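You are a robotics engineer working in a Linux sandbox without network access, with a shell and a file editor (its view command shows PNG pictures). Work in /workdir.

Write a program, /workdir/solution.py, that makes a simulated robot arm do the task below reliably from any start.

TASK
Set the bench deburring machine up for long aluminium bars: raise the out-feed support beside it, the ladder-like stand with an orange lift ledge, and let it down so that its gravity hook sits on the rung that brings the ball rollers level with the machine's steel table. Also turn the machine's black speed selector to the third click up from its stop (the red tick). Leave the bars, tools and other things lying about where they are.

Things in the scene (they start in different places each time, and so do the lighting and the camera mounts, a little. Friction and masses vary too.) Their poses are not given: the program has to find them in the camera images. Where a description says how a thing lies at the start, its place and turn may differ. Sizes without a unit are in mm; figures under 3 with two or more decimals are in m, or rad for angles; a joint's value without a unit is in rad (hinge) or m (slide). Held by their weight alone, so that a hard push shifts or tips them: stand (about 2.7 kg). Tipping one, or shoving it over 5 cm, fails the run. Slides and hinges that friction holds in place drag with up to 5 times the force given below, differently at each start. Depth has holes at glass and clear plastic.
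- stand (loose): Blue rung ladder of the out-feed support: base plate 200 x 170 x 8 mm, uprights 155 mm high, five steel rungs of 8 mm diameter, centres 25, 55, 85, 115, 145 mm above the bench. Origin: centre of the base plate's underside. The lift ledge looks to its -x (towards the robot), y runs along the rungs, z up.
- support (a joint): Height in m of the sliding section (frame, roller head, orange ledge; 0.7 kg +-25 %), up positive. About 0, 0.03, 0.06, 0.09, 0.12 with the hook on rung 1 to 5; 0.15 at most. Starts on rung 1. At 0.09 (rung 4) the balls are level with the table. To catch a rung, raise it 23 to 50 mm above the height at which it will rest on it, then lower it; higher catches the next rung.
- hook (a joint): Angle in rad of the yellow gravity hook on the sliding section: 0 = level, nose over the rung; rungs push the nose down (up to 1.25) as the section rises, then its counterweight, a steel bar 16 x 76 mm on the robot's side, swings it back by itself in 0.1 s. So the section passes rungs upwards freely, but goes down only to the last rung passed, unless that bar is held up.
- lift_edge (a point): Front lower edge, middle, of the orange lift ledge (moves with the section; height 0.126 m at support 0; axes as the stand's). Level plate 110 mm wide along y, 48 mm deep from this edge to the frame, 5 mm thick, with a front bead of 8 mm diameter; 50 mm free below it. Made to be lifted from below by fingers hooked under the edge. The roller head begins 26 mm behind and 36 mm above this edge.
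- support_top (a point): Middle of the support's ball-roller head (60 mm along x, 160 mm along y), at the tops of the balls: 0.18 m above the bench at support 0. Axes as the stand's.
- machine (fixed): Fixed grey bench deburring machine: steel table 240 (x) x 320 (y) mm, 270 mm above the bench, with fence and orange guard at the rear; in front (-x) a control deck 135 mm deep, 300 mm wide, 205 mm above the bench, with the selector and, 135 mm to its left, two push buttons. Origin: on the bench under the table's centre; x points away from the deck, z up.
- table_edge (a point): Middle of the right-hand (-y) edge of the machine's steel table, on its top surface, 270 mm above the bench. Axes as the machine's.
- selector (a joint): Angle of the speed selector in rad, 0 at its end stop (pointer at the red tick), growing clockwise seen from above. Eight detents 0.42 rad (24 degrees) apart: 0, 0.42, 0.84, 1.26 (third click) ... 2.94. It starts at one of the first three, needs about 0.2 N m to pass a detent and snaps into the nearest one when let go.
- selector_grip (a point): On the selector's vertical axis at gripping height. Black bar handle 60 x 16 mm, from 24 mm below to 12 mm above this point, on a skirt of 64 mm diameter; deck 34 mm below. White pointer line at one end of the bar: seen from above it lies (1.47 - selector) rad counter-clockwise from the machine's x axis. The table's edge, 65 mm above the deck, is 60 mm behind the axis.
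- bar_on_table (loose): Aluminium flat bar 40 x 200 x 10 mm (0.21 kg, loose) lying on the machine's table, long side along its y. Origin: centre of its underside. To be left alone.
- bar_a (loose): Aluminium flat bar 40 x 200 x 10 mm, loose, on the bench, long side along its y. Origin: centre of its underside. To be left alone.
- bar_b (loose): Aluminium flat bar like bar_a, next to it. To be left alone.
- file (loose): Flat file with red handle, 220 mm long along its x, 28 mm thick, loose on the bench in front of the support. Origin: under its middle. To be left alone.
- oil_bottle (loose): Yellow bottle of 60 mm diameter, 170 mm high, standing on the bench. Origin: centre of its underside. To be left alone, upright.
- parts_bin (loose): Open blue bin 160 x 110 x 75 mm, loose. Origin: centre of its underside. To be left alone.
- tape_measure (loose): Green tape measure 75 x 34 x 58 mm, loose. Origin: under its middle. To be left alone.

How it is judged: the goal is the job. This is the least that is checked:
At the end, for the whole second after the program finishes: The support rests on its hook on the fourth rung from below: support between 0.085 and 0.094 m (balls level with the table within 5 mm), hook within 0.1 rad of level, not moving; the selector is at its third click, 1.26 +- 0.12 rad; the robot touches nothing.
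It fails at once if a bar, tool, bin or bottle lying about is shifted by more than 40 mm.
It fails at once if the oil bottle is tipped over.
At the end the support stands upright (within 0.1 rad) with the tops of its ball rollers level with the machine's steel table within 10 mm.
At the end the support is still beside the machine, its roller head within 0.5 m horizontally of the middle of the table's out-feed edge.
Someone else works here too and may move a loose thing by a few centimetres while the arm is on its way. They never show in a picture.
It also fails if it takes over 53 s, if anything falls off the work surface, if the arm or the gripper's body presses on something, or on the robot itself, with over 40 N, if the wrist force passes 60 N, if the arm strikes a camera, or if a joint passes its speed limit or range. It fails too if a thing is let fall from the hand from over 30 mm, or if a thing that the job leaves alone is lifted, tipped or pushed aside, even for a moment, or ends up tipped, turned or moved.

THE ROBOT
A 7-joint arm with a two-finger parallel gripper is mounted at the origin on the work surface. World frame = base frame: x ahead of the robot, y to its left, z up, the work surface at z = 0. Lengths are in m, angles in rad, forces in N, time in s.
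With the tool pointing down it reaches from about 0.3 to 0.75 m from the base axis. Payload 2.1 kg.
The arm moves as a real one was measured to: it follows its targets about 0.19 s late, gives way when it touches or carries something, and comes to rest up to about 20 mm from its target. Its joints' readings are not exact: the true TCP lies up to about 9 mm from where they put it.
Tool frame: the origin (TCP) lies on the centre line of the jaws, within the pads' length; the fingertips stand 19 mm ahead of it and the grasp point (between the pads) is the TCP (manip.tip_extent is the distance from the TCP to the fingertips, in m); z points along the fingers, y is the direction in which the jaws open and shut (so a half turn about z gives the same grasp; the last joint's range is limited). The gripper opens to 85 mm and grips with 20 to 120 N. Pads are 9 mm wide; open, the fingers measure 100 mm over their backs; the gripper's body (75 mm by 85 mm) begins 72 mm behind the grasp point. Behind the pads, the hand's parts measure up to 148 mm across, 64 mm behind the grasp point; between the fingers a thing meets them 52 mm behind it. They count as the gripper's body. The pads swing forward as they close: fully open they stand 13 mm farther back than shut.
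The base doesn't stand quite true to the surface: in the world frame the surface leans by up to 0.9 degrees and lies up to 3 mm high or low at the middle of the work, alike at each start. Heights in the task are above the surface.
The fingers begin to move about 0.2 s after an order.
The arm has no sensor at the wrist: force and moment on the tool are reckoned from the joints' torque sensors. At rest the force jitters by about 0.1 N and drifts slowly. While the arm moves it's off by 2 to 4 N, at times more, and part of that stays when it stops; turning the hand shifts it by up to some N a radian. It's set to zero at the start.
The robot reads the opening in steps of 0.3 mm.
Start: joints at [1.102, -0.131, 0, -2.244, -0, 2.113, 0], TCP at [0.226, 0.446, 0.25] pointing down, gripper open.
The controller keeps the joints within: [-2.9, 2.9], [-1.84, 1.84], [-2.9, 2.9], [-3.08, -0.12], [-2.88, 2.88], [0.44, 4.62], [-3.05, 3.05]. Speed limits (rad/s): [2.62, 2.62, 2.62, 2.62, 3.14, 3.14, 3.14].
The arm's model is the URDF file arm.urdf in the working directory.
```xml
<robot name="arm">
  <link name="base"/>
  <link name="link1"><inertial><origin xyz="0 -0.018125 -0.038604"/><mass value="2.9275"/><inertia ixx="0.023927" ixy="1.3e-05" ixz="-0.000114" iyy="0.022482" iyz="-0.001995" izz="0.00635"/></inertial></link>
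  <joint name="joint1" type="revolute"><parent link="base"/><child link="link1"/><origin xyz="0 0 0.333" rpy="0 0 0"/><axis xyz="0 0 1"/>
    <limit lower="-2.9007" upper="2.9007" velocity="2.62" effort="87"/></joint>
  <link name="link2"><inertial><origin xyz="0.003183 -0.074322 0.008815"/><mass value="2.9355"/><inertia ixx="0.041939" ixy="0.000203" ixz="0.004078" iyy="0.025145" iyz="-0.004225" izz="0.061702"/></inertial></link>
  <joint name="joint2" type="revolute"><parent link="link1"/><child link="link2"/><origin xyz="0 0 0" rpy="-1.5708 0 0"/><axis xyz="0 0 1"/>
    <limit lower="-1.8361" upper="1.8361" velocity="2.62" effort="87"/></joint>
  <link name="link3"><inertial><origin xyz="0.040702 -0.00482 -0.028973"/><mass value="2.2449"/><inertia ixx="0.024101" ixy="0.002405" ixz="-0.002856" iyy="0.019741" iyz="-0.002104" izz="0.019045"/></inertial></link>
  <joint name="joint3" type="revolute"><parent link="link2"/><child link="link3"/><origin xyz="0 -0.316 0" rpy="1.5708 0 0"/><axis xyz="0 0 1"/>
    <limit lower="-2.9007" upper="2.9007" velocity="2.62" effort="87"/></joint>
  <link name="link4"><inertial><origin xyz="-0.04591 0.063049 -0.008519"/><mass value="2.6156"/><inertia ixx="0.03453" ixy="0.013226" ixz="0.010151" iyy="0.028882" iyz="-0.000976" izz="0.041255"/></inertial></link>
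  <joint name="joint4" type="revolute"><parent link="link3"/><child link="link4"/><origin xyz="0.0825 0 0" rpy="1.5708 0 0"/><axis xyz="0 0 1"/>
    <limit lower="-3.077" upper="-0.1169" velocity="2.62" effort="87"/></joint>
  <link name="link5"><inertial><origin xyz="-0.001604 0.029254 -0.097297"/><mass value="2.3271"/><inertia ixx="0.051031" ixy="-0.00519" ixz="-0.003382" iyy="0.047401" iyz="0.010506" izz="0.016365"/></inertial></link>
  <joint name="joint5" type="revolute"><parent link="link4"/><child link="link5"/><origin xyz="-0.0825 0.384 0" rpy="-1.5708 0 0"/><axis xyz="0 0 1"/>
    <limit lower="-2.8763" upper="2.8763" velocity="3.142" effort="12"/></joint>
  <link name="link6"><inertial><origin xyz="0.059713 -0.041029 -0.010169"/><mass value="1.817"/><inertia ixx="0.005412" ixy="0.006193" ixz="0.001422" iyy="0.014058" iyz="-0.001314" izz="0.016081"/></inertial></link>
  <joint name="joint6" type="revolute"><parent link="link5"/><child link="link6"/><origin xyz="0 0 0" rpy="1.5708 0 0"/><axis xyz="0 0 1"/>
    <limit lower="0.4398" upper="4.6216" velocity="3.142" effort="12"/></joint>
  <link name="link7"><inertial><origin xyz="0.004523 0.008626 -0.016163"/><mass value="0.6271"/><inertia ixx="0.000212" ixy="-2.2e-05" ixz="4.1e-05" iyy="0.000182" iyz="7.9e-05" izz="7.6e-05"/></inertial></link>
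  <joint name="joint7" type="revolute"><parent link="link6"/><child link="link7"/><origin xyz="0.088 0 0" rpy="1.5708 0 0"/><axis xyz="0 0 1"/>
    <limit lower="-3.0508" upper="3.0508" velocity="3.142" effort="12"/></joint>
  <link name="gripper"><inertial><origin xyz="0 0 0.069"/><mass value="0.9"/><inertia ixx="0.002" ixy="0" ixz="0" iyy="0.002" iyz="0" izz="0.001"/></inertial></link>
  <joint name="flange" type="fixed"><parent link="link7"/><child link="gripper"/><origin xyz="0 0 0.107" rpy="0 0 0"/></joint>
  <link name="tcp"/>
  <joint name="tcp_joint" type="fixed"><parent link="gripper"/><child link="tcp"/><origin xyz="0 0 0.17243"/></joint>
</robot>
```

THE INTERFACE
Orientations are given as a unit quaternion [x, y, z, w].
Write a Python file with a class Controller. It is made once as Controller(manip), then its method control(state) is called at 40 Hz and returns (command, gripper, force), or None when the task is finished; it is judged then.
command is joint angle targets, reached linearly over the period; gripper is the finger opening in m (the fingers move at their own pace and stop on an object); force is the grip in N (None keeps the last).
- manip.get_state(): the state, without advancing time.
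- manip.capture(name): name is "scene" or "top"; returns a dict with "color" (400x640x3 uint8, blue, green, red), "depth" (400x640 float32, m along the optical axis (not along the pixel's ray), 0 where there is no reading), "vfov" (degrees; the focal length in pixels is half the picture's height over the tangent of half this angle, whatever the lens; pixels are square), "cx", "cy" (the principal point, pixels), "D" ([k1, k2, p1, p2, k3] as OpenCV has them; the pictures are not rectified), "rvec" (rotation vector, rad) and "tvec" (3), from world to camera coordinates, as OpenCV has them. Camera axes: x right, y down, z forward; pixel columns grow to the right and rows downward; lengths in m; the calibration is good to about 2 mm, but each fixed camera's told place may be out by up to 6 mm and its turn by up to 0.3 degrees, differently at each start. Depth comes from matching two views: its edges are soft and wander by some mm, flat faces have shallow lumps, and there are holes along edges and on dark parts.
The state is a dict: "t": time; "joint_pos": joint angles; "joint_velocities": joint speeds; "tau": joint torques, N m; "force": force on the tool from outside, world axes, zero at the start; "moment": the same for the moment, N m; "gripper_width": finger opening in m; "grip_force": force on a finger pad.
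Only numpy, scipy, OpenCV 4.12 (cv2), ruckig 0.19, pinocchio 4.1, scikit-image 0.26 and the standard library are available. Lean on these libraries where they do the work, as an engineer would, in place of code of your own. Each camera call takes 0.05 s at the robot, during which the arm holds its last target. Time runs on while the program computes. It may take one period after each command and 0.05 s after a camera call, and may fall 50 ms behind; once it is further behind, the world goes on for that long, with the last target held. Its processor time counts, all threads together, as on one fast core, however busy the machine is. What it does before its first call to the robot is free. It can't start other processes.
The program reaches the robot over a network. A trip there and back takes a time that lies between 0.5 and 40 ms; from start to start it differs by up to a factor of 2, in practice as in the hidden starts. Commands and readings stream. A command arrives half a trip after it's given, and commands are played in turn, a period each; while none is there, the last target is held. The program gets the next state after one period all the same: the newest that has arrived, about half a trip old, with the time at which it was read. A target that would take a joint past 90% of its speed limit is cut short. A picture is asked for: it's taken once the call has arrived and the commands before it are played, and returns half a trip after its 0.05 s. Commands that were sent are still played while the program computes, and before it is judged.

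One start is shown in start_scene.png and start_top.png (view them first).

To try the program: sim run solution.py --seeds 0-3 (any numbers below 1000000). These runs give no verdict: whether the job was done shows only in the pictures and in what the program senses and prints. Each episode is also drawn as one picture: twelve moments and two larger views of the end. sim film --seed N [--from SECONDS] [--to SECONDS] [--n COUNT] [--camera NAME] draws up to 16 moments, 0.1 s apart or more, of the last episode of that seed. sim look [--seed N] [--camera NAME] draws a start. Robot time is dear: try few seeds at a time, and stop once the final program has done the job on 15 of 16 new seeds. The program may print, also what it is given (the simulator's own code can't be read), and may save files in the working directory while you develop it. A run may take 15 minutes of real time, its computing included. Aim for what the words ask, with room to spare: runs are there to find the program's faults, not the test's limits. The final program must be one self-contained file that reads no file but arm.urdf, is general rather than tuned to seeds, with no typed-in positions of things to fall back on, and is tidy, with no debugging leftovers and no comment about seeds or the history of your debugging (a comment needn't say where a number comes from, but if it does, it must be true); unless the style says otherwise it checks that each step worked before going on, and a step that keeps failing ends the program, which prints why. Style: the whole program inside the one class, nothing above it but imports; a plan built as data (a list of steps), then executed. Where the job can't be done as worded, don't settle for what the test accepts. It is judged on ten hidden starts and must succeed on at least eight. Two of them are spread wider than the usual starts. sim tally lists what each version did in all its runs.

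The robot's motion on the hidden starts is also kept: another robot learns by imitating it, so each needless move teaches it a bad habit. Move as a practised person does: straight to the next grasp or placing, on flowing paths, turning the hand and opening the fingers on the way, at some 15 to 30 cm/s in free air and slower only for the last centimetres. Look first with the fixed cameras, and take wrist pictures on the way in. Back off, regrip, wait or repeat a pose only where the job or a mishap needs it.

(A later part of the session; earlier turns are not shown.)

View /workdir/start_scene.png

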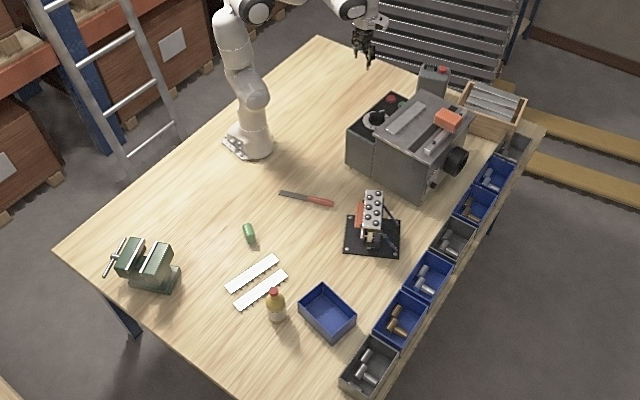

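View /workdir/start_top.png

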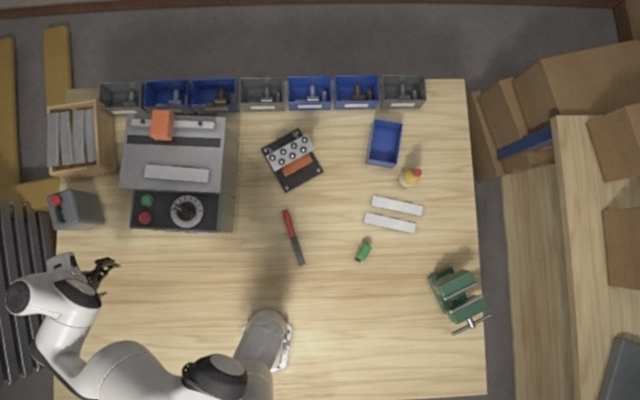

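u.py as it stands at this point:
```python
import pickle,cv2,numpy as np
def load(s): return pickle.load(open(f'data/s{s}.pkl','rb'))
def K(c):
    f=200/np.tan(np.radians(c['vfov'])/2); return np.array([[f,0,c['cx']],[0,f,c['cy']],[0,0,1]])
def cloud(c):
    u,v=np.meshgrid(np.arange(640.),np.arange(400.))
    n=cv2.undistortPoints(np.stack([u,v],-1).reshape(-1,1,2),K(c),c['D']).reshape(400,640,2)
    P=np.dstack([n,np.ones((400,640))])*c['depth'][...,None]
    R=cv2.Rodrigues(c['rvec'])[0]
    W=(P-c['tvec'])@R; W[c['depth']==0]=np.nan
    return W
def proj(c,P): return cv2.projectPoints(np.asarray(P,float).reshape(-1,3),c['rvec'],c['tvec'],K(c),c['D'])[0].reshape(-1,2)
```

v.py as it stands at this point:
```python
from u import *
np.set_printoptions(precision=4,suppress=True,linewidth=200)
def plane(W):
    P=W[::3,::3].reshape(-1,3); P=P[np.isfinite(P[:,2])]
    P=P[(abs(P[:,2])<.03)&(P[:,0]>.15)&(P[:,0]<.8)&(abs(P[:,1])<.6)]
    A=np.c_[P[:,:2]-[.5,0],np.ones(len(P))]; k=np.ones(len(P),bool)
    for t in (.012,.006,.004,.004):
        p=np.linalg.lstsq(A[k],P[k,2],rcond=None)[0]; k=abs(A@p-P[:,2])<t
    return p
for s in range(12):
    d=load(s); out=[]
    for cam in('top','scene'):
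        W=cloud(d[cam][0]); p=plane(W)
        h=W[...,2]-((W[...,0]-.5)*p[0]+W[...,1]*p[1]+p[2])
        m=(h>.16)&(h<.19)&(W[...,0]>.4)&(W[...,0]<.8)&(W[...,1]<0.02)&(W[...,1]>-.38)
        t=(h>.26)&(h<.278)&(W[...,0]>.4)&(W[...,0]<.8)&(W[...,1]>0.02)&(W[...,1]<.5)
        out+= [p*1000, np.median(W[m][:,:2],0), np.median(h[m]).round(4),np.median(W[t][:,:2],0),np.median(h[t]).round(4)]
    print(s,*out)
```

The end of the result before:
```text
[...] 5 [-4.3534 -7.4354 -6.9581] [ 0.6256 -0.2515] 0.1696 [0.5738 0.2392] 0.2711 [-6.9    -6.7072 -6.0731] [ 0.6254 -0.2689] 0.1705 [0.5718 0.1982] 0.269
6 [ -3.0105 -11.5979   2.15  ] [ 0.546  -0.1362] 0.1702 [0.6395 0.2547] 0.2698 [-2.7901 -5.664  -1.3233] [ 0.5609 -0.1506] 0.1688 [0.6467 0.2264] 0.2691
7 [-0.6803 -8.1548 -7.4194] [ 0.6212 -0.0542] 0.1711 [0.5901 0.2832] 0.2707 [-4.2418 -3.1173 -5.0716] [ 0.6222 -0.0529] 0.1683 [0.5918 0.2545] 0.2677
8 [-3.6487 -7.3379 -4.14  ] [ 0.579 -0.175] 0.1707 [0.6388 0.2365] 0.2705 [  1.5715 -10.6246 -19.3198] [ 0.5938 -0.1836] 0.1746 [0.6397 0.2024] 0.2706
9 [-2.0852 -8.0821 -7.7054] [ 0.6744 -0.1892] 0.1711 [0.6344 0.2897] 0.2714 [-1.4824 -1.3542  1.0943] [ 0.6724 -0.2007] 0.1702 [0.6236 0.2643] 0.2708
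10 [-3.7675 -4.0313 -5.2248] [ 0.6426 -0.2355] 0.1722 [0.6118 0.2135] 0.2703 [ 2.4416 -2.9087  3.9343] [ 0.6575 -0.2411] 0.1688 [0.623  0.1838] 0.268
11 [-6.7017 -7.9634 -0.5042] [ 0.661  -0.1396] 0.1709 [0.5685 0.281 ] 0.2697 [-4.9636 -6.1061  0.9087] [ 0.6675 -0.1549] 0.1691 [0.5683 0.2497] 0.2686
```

```bash
cd /workdir; cat > kin.py <<'E'
import numpy as np, pinocchio as pin
from scipy.optimize import least_squares
from scipy.spatial.transform import Rotation as Ro
np.set_printoptions(precision=2,suppress=True,linewidth=200)
m=pin.buildModelFromUrdf('arm.urdf'); d=m.createData(); F=m.getFrameId('tcp')
lo,hi=m.lowerPositionLimit,m.upperPositionLimit
def fk(q): pin.framesForwardKinematics(m,d,q); return d.oMf[F]
def R(h,t): return Ro.from_euler('ZYX',[h,-(np.pi/2-t),np.pi]).as_matrix()
def ik(p,Rm,q3,q0):
    def r(q):
        T=fk(q); return np.r_[T.translation-p,.3*pin.log3(T.rotation@Rm.T),.1*(q[2]-q3)]
    s=least_squares(r,q0); return s.x,s.cost
if __name__=='__main__':
  for L in (.47,.5,.55,.62):
    for tilt in (25,35):
      for off in (0,20,35):
        for q3 in ((0,) if off==0 else (-.5,0,.5)):
          h=np.radians(off); u=np.array([np.cos(h),np.sin(h),0]); e=np.array([L,0,0]); Rm=R(h,np.radians(tilt))
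          q=np.array([0,.5,0,-2.7,0,4.2,0]); o=[]
          for p in (e-.045*u+[0,0,.11],e+[0,0,.25],e-.035*u+[0,0,.2]):
              q,c=ik(p,Rm,q3,q); fk(q); o.append(q)
          o=np.array(o)
          print(L,tilt,off,q3,'q6max %.2f q4min %.2f'%(o[:,5].max(),o[:,3].min()),o[0])
E
python3 kin.py
```

```text
0.47 25 0 0 q6max 4.84 q4min -3.16 [-0.    0.72 -0.   -2.99 -0.    4.84 -0.  ]
0.47 25 20 -0.5 q6max 4.82 q4min -3.01 [ 0.09  0.77 -0.5  -2.87 -0.71  4.82 -0.01]
0.47 25 20 0 q6max 4.57 q4min -3.03 [-0.54  0.64  0.   -2.93 -0.79  4.57 -0.33]
0.47 25 20 0.5 q6max 4.31 q4min -3.04 [-1.17  0.73  0.5  -2.98 -0.77  4.31 -0.65]
0.47 25 35 -0.5 q6max 4.65 q4min -2.76 [-0.15  0.73 -0.5  -2.68 -1.17  4.65 -0.06]
0.47 25 35 0 q6max 4.32 q4min -2.77 [-0.76  0.62 -0.   -2.72 -1.29  4.32 -0.21]
0.47 25 35 0.5 q6max 4.14 q4min -2.77 [-1.38  0.71  0.5  -2.75 -1.37  3.98 -0.33]
0.47 35 0 0 q6max 4.47 q4min -3.19 [-0.    0.43  0.   -3.08 -0.    4.47 -0.  ]
0.47 35 20 -0.5 q6max 4.42 q4min -3.01 [ 0.02  0.47 -0.5  -2.95 -0.8   4.42 -0.01]
0.47 35 20 0 q6max 4.27 q4min -3.00 [-0.53  0.4  -0.   -2.99 -0.77  4.27 -0.21]
0.47 35 20 0.5 q6max 4.14 q4min -3.02 [-1.07  0.44  0.5  -3.02 -0.7   4.14 -0.41]
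0.47 35 35 -0.5 q6max 4.34 q4min -2.73 [-0.18  0.5  -0.5  -2.73 -1.26  4.34  0.04]
0.47 35 35 0 q6max 4.11 q4min -2.76 [-0.73  0.43  0.   -2.76 -1.31  4.11 -0.05]
0.47 35 35 0.5 q6max 4.02 q4min -2.78 [-1.29  0.49  0.5  -2.78 -1.35  3.89 -0.15]
0.5 25 0 0 q6max 4.74 q4min -3.08 [-0.    0.67 -0.   -2.93 -0.    4.74 -0.  ]
0.5 25 20 -0.5 q6max 4.74 q4min -2.93 [ 0.1   0.74 -0.5  -2.8  -0.7   4.74  0.05]
0.5 25 20 0 q6max 4.52 q4min -2.95 [-0.48  0.63  0.   -2.86 -0.75  4.52 -0.26]
0.5 25 20 0.5 q6max 4.29 q4min -2.96 [-1.08  0.71  0.5  -2.91 -0.73  4.29 -0.56]
0.5 25 35 -0.5 q6max 4.63 q4min -2.67 [-0.11  0.73 -0.5  -2.61 -1.14  4.63  0.02]
0.5 25 35 0 q6max 4.31 q4min -2.69 [-0.7   0.63 -0.   -2.64 -1.25  4.31 -0.13]
0.5 25 35 0.5 q6max 4.10 q4min -2.70 [-1.29  0.72  0.5  -2.68 -1.33  3.99 -0.28]
0.5 35 0 0 q6max 4.38 q4min -3.10 [-0.    0.41 -0.   -3.01 -0.    4.38 -0.  ]
0.5 35 20 -0.5 q6max 4.37 q4min -2.92 [ 0.05  0.47 -0.5  -2.88 -0.79  4.37  0.06]
0.5 35 20 0 q6max 4.22 q4min -2.92 [-0.48  0.4   0.   -2.91 -0.75  4.22 -0.14]
0.5 35 20 0.5 q6max 4.10 q4min -2.94 [-1.    0.45  0.5  -2.94 -0.67  4.1  -0.35]
0.5 35 35 -0.5 q6max 4.32 q4min -2.65 [-0.13  0.53 -0.5  -2.65 -1.24  4.32  0.12]
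0.5 35 35 0 q6max 4.10 q4min -2.67 [-0.67  0.45  0.   -2.67 -1.29  4.1   0.02]
0.5 35 35 0.5 q6max 3.97 q4min -2.70 [-1.22  0.51  0.5  -2.7  -1.32  3.87 -0.09]
0.55 25 0 0 q6max 4.59 q4min -2.94 [-0.    0.63 -0.   -2.82 -0.    4.59 -0.  ]
0.55 25 20 -0.5 q6max 4.63 q4min -2.78 [ 0.13  0.72 -0.5  -2.68 -0.68  4.63  0.14]
0.55 25 20 0 q6max 4.43 q4min -2.81 [-0.42  0.62  0.   -2.73 -0.71  4.43 -0.15]
0.55 25 20 0.5 q6max 4.24 q4min -2.83 [-0.97  0.69  0.5  -2.78 -0.68  4.24 -0.45]
0.55 25 35 -0.5 q6max 4.58 q4min -2.52 [-0.06  0.76 -0.5  -2.46 -1.09  4.58  0.16]
0.55 25 35 0 q6max 4.28 q4min -2.54 [-0.61  0.65  0.   -2.5  -1.21  4.28 -0.02]
0.55 25 35 0.5 q6max 4.03 q4min -2.55 [-1.17  0.74  0.5  -2.54 -1.29  3.97 -0.17]
0.55 35 0 0 q6max 4.25 q4min -2.95 [-0.    0.41 -0.   -2.88 -0.    4.25 -0.  ]
0.55 35 20 -0.5 q6max 4.29 q4min -2.77 [ 0.1   0.5  -0.5  -2.73 -0.78  4.29  0.17]
0.55 35 20 0 q6max 4.14 q4min -2.78 [-0.41  0.43  0.   -2.77 -0.74  4.14 -0.05]
0.55 35 20 0.5 q6max 4.02 q4min -2.81 [-0.92  0.47  0.5  -2.81 -0.64  4.02 -0.28]
0.55 35 35 -0.5 q6max 4.30 q4min -2.49 [-0.07  0.58 -0.5  -2.49 -1.22  4.3   0.25]
0.55 35 35 0 q6max 4.06 q4min -2.52 [-0.59  0.5   0.   -2.52 -1.28  4.06  0.14]
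0.55 35 35 0.5 q6max 3.89 q4min -2.55 [-1.12  0.56  0.5  -2.55 -1.32  3.83  0.02]
0.62 25 0 0 q6max 4.41 q4min -2.74 [-0.    0.63  0.   -2.64 -0.    4.41 -0.  ]
0.62 25 20 -0.5 q6max 4.49 q4min -2.56 [ 0.16  0.75 -0.5  -2.48 -0.67  4.49  0.27]
0.62 25 20 0 q6max 4.31 q4min -2.59 [-0.35  0.65 -0.   -2.53 -0.69  4.31 -0.03]
0.62 25 20 0.5 q6max 4.13 q4min -2.62 [-0.87  0.72  0.5  -2.58 -0.64  4.13 -0.35]
0.62 25 35 -0.5 q6max 4.50 q4min -2.28 [-0.02  0.82 -0.5  -2.24 -1.06  4.5   0.33]
0.62 25 35 0 q6max 4.22 q4min -2.31 [-0.52  0.72  0.   -2.28 -1.2   4.22  0.15]
0.62 25 35 0.5 q6max 3.94 q4min -2.33 [-1.04  0.8   0.5  -2.32 -1.29  3.92 -0.02]
0.62 35 0 0 q6max 4.10 q4min -2.74 [-0.    0.45 -0.   -2.69 -0.    4.1  -0.  ]
0.62 35 20 -0.5 q6max 4.19 q4min -2.53 [ 0.14  0.57 -0.5  -2.52 -0.8   4.19  0.32]
0.62 35 20 0 q6max 4.03 q4min -2.56 [-0.35  0.49  0.   -2.56 -0.75  4.03  0.08]
0.62 35 20 0.5 q6max 3.90 q4min -2.61 [-0.84  0.54  0.5  -2.61 -0.61  3.9  -0.21]
0.62 35 35 -0.5 q6max 4.26 q4min -2.25 [-0.02  0.67 -0.5  -2.25 -1.22  4.26  0.44]
0.62 35 35 0 q6max 4.01 q4min -2.28 [-0.51  0.59 -0.   -2.28 -1.32  4.01  0.32]
0.62 35 35 0.5 q6max 3.80 q4min -2.31 [-1.01  0.66  0.5  -2.31 -1.39  3.75  0.2 ]
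```

```bash
cd /workdir; cat > v.py <<'E'
from u import *
from skimage.measure import label
def plane(W):
    P=W[::3,::3].reshape(-1,3); P=P[np.isfinite(P[:,2])]
    P=P[(abs(P[:,2])<.03)&(P[:,0]>.15)&(P[:,0]<.8)&(abs(P[:,1])<.6)]
    A=np.c_[P[:,:2],np.ones(len(P))]; k=np.ones(len(P),bool)
    for t in (.012,.006,.004,.004):
        p=np.linalg.lstsq(A[k],P[k,2],rcond=None)[0]; k=abs(A@p-P[:,2])<t
    return p
def big(m):
    m=cv2.morphologyEx(m.astype(np.uint8),cv2.MORPH_OPEN,np.ones((3,3)))
    n,l,st,_=cv2.connectedComponentsWithStats(m); return l==1+np.argmax(st[1:,4])
def ortho(c,img,p,ctr,yaw,h,n):
    g=np.arange(n,-n-1,-1)*1e-3; X,Y=np.meshgrid(g,g,indexing='ij')
    x=ctr[0]+np.cos(yaw)*X-np.sin(yaw)*Y;y=ctr[1]+np.sin(yaw)*X+np.cos(yaw)*Y
    uv=proj(c,np.dstack([x,y,p[0]*x+p[1]*y+p[2]+h])).reshape(2*n+1,2*n+1,2).astype(np.float32)
    return cv2.remap(img,uv,None,cv2.INTER_CUBIC if img.ndim==3 else cv2.INTER_LINEAR)
rows=[];r2=[]
for s in range(12):
    c=load(s)['top'][0]; W=cloud(c); p=plane(W); h=W[...,2]-W[...,:2]@p[:2]-p[2]
    t=big(abs(h-.274)<.012); (cx,cy),(a,b),an=cv2.minAreaRect((W[t][:,:2]*1000).astype(np.float32))
    yaw=np.radians((an+45)%90-45); print(s,round(cx),round(cy),round(a),round(b),np.degrees(yaw).round(1))
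    ctr=np.array([cx,cy])/1000+np.array([[np.cos(yaw),-np.sin(yaw)],[np.sin(yaw),np.cos(yaw)]])@[-.18,-.04]
    z=cv2.applyColorMap(np.clip((np.nan_to_num(h)-.2)/0.06*255,0,255).astype(np.uint8),cv2.COLORMAP_TURBO)
    rows.append(np.vstack([ortho(c,c['color'],p,ctr,yaw,.206,75),ortho(c,c['color'],p,ctr,yaw,.251,75),ortho(c,z,p,ctr,yaw,.251,75)]))
    t=big((abs(h-.172)<.01)&(W[...,0]>.3)&(W[...,1]<0.02)&(W[...,1]>-.4)); (cx,cy),(a,b),an=cv2.minAreaRect((W[t][:,:2]*1000).astype(np.float32))
    yaw=np.radians((an+45)%90-45); print('    ',round(cx),round(cy),round(a),round(b),np.degrees(yaw).round(1))
    z=cv2.applyColorMap(np.clip((np.nan_to_num(h)-.1)/0.1*255,0,255).astype(np.uint8),cv2.COLORMAP_TURBO)
    r2.append(np.vstack([ortho(c,c['color'],p,np.array([cx,cy])/1000,yaw,.133,110),ortho(c,z,p,np.array([cx,cy])/1000,yaw,.133,110)]))
cv2.imwrite('pics/a.png',cv2.resize(np.vstack([np.hstack(rows[:6]),np.hstack(rows[6:])]),None,fx=2,fy=2))
cv2.imwrite('pics/b.png',cv2.resize(np.vstack([np.hstack(r2[:6]),np.hstack(r2[6:])]),None,fx=1.4,fy=1.4))
E
python3 v.py
```

View /workdir/pics/a.png

View /workdir/pics/b.png

```text
0 646 307 231 318 5.4
     603 -119 146 58 -12.8
1 600 270 234 317 1.1
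     611 -56 150 56 -0.8
2 634 290 324 236 -7.5
     553 -198 148 56 -20.5
3 588 256 316 231 -5.4
     544 -224 146 57 -14.9
4 623 252 316 228 -4.3
     585 -73 56 152 20.4
5 585 257 316 234 -7.5
     627 -254 145 52 -29.0
6 655 274 317 238 -3.6
     547 -140 145 53 -1.7
7 600 299 232 317 6.8
     620 -49 138 57 -0.9
8 651 256 317 236 -1.7
     581 -178 146 55 -1.3
9 644 305 233 326 7.2
     677 -188 148 51 -3.0
10 620 232 231 312 6.3
     644 -236 137 51 -4.6
11 585 307 317 232 -6.2
     663 -137 147 52 -6.4
```

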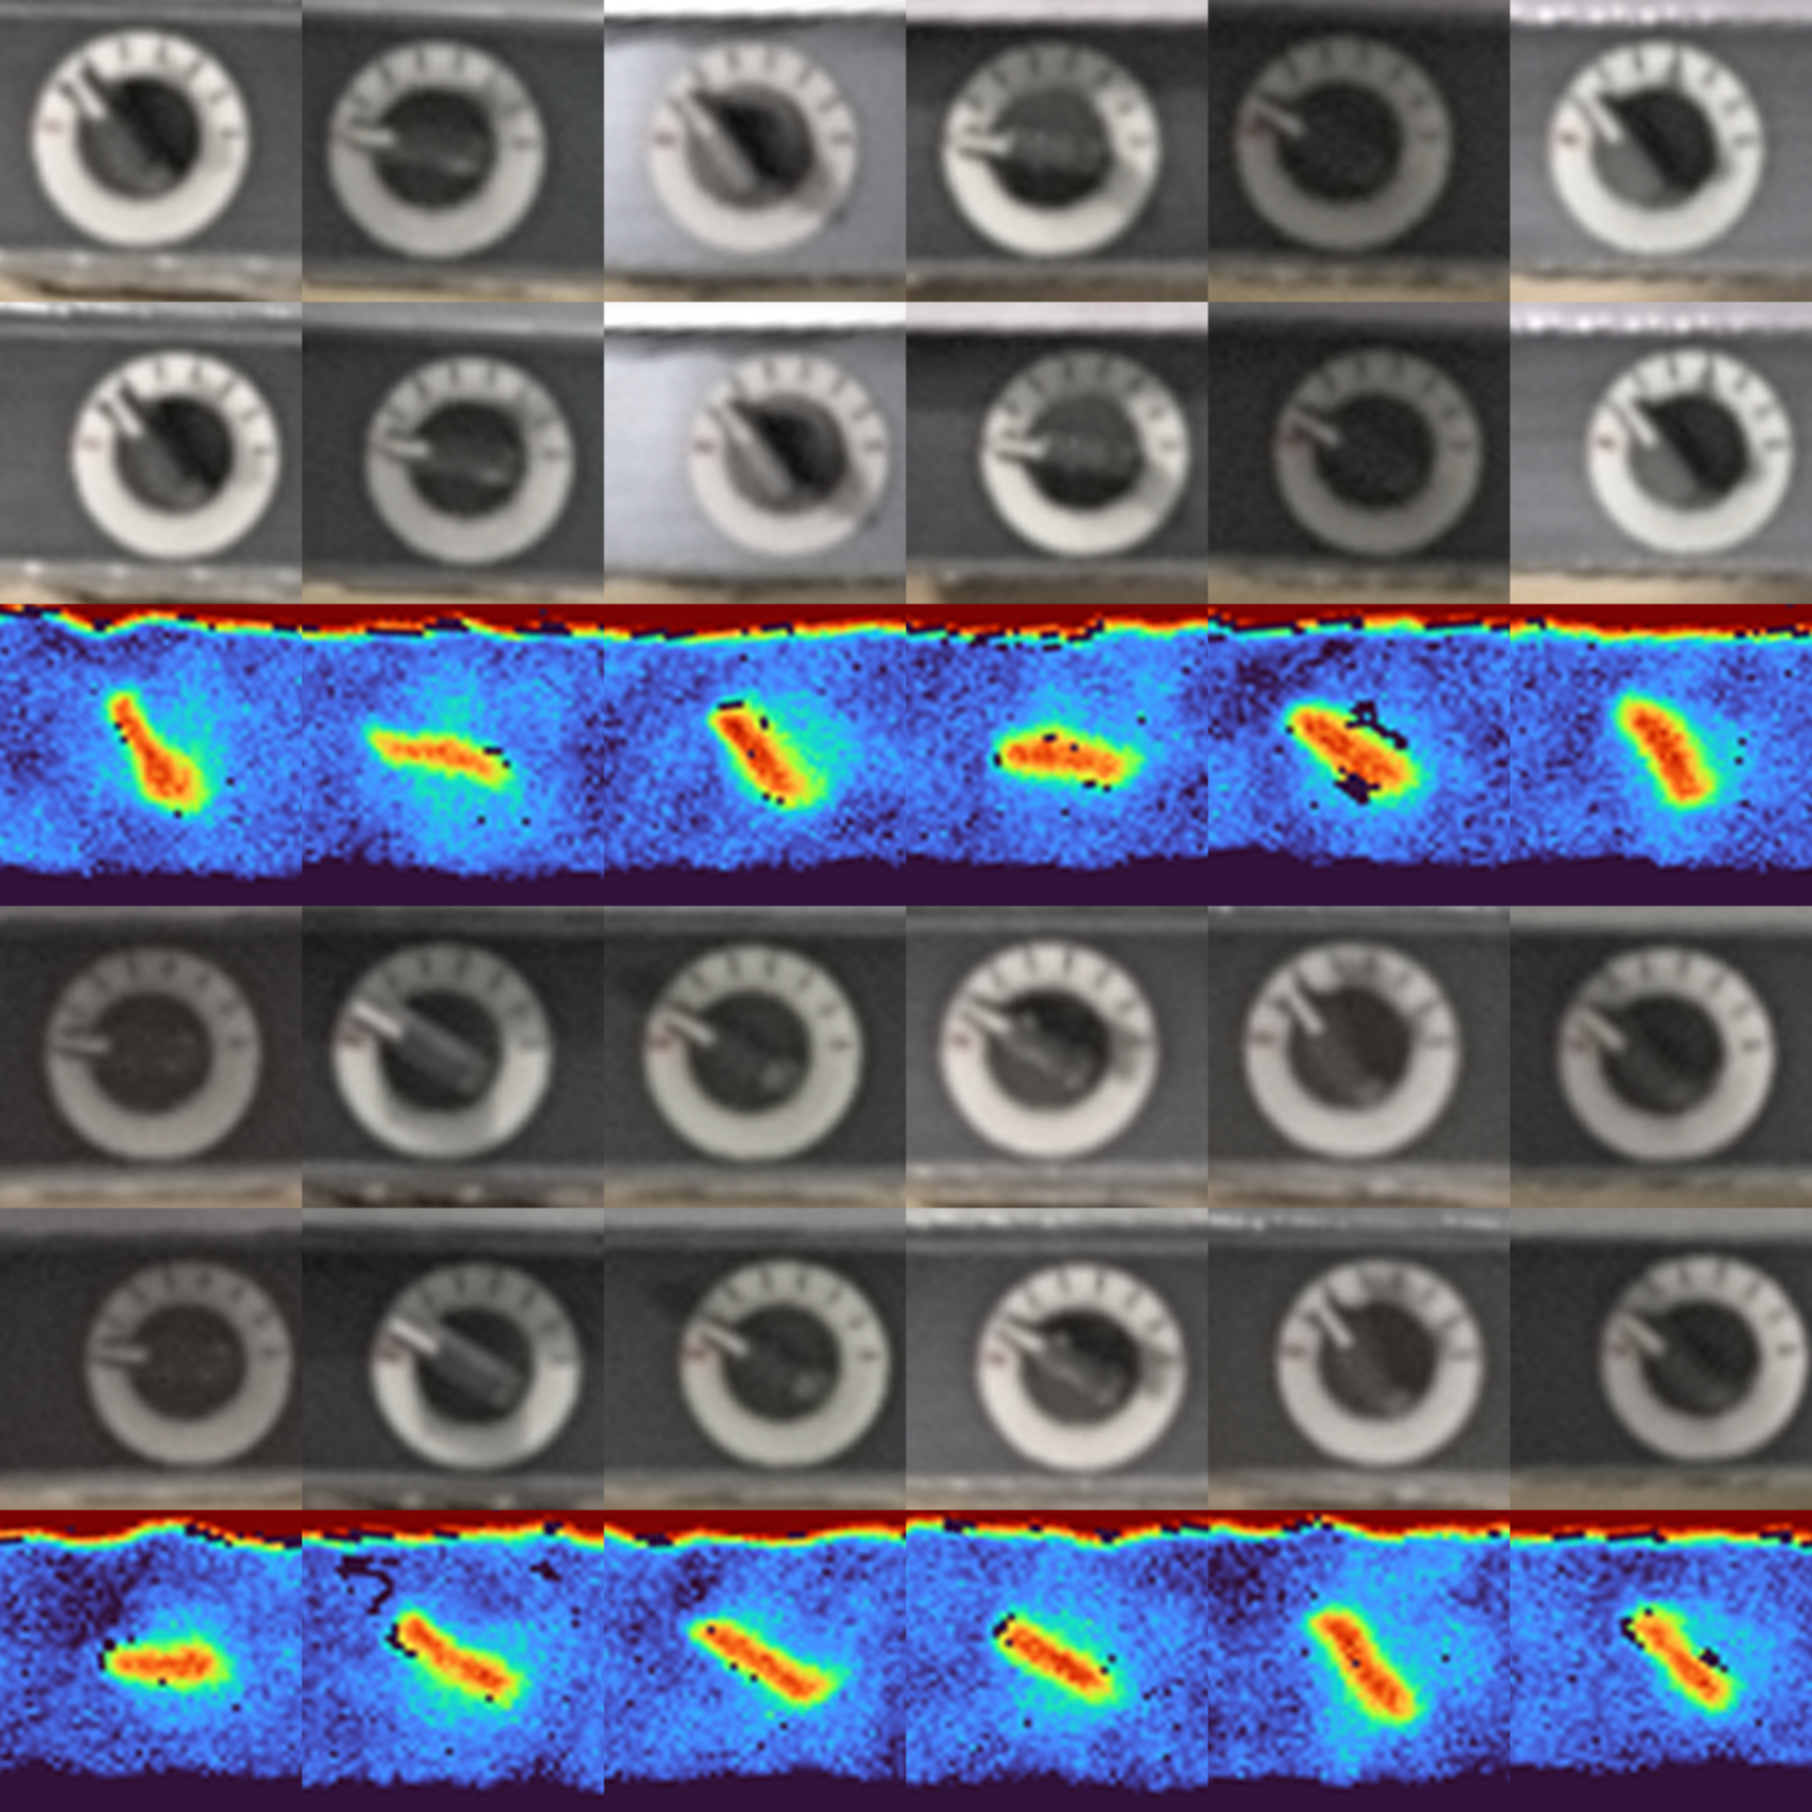

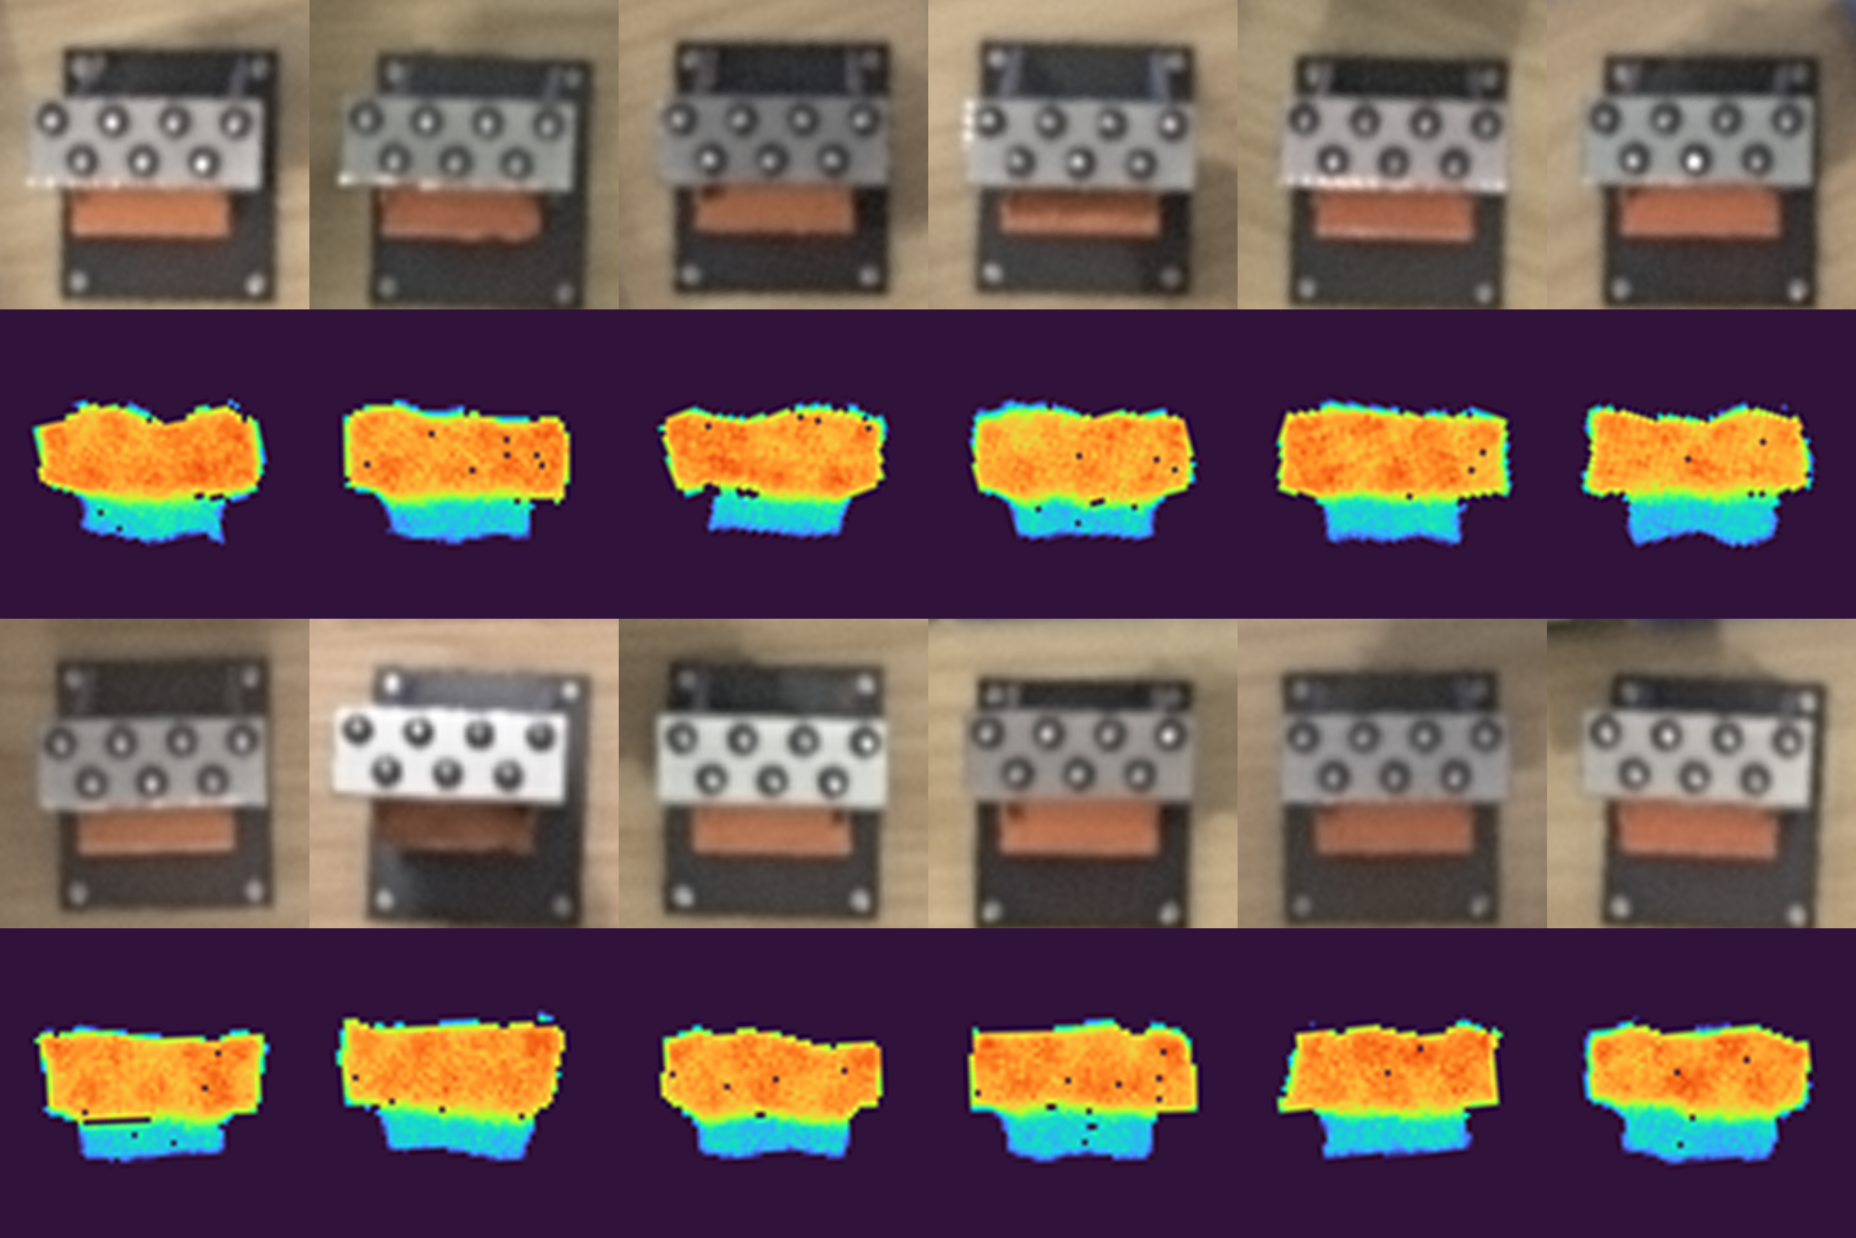

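```bash
cd /workdir; cat > ident.py <<'E'
import numpy as np, pinocchio as pin, pickle
from scipy.spatial.transform import Rotation as Ro
class Controller:
    def __init__(s, manip):
        s.m=pin.buildModelFromUrdf('arm.urdf'); s.d=s.m.createData(); s.F=s.m.getFrameId('tcp'); s.log=[]; s.g=s.run()
    def ik(s,P):
        R=Ro.from_euler('ZYX',[P[3],-P[4],np.pi]).as_matrix()
        for _ in range(3):
            J=pin.computeFrameJacobian(s.m,s.d,s.q,s.F,pin.LOCAL_WORLD_ALIGNED); pin.framesForwardKinematics(s.m,s.d,s.q); T=s.d.oMf[s.F]
            e=np.r_[P[:3]-T.translation,pin.log3(R@T.rotation.T),-s.q[2]]
            s.q=s.q+np.linalg.solve(np.vstack([J,np.eye(7)[2]]),e)
    def run(s):
        s.q=s.st['joint_pos'].copy(); pin.framesForwardKinematics(s.m,s.d,s.q)
        P=np.r_[s.d.oMf[s.F].translation,1.102,0]
        for Q,T,w in [([.28,.25,.33,1.4,0],1.4,.05),([.28,.25,.33,.2,0],1.2,.05),([.40,-.05,.33,0,.5],1.6,0),([.47,-.12,.13,0.05,1.0],1.8,0),([.50,-.11,.13,0.05,1.0],.6,0),([.50,-.11,.26,0.05,1.0],1.6,0),([.50,-.11,.2,0.05,1.0],1.0,0)]:
            Q=np.array(Q); n=int(T*40)
            for i in range(n+30):
                u=min(1,(i+1)/n); u=u**3*(10-15*u+6*u*u); s.ik(P+(Q-P)*u); yield s.q.copy(),w,40
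            P=Q
        pickle.dump(s.log,open('ident.pkl','wb'))
    def control(s,st):
        s.st=st; c=next(s.g,None)
        if c: s.log.append((st,c))
        return c
E
sim run ident.py --seeds 9-9
cat > plot.py <<'E'
import numpy as np,cv2
def plot(t,panels,fn,marks=()):
    Wd,H=1700,210; im=np.full((H*len(panels),Wd,3),255,np.uint8)
    cols=[(0,0,220),(0,160,0),(220,0,0),(0,150,200),(180,0,180),(150,150,0),(0,0,0)]
    X=lambda x:(70+(np.asarray(x)-t[0])/(t[-1]-t[0])*(Wd-80)).astype(int)
    for k,(n,Y) in enumerate(panels):
        Y=np.asarray(Y,float).reshape(len(t),-1); lo,hi=np.nanmin(Y),np.nanmax(Y)+1e-9
        f=lambda y:(k*H+H-15-(np.asarray(y)-lo)/(hi-lo)*(H-30)).astype(int)
        for v in np.linspace(lo,hi,5): cv2.line(im,(70,int(f(v))),(Wd,int(f(v))),(225,)*3); cv2.putText(im,'%.3g'%v,(0,int(f(v))+4),0,.45,(0,0,0))
        if lo<0<hi: cv2.line(im,(70,int(f(0))),(Wd,int(f(0))),(140,)*3)
        for x in np.arange(np.ceil(t[0]),t[-1]): cv2.line(im,(int(X(x)),k*H),(int(X(x)),k*H+H),(225,)*3); cv2.putText(im,'%d'%x,(int(X(x)),k*H+H-2),0,.4,(0,0,0))
        for j in range(Y.shape[1]): cv2.polylines(im,[np.c_[X(t),f(Y[:,j])].astype(np.int32)],False,cols[j],1,cv2.LINE_AA)
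        cv2.putText(im,n,(80,k*H+14),0,.55,(0,0,0))
    cv2.imwrite(fn,im)
E
cat > v.py <<'E'
from kin import *; from plot import plot; import pickle
L=pickle.load(open('ident.pkl','rb')); t=np.array([s['t'] for s,c in L]); q=np.array([s['joint_pos'] for s,c in L]); qc=np.array([c[0] for s,c in L]); f=np.array([s['force'] for s,c in L])
P=lambda Q:np.array([fk(x).translation.copy() for x in Q])
for k in range(5,12):
    print(k,np.std(q[k:]-qc[:-k],0)*1000)
k=8; qd=np.r_[[qc[0]]*k,qc[:-k]]
plot(t,[('qc',qc-qc[0]),('q-qd mrad',(q-qd)*1000),('p',P(q)),('p-pd mm',(P(q)-P(qd))*1000),('f',f),('mom',[s['moment'] for s,c in L]),('w',[s['gripper_width'] for s,c in L])],'pics/a.png')
E
python3 v.py; ls pics
```

View /workdir/pics/a.png

```text
seed 9: ran (15.77 s)
  peaks (forces smoothed over 0.04 s; joint_speed as a share of its limit): {'wrist_N': 1.53, 'joint_speed': 0.82}
seed 9 drawn, picture: /workdir/pics/film_13_9.png
1 run
5 [ 41.28  76.3    4.36  46.12 184.27  61.09 214.77]
6 [ 35.99  70.39   4.35  43.05 170.82  54.29 199.01]
7 [ 30.95  64.51   4.34  40.   157.61  47.63 183.71]
8 [ 26.35  58.69   4.33  37.   144.75  41.27 169.07]
9 [ 22.54  52.97   4.32  34.09 132.37  35.42 155.32]
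10 [ 20.01  47.41   4.31  31.33 120.69  30.44 142.74]
11 [ 19.33  42.09   4.3   28.79 109.94  26.85 131.72]
a.png
all_scene.png
all_top.png
b.png
film_13_9.png
look_1.png
```

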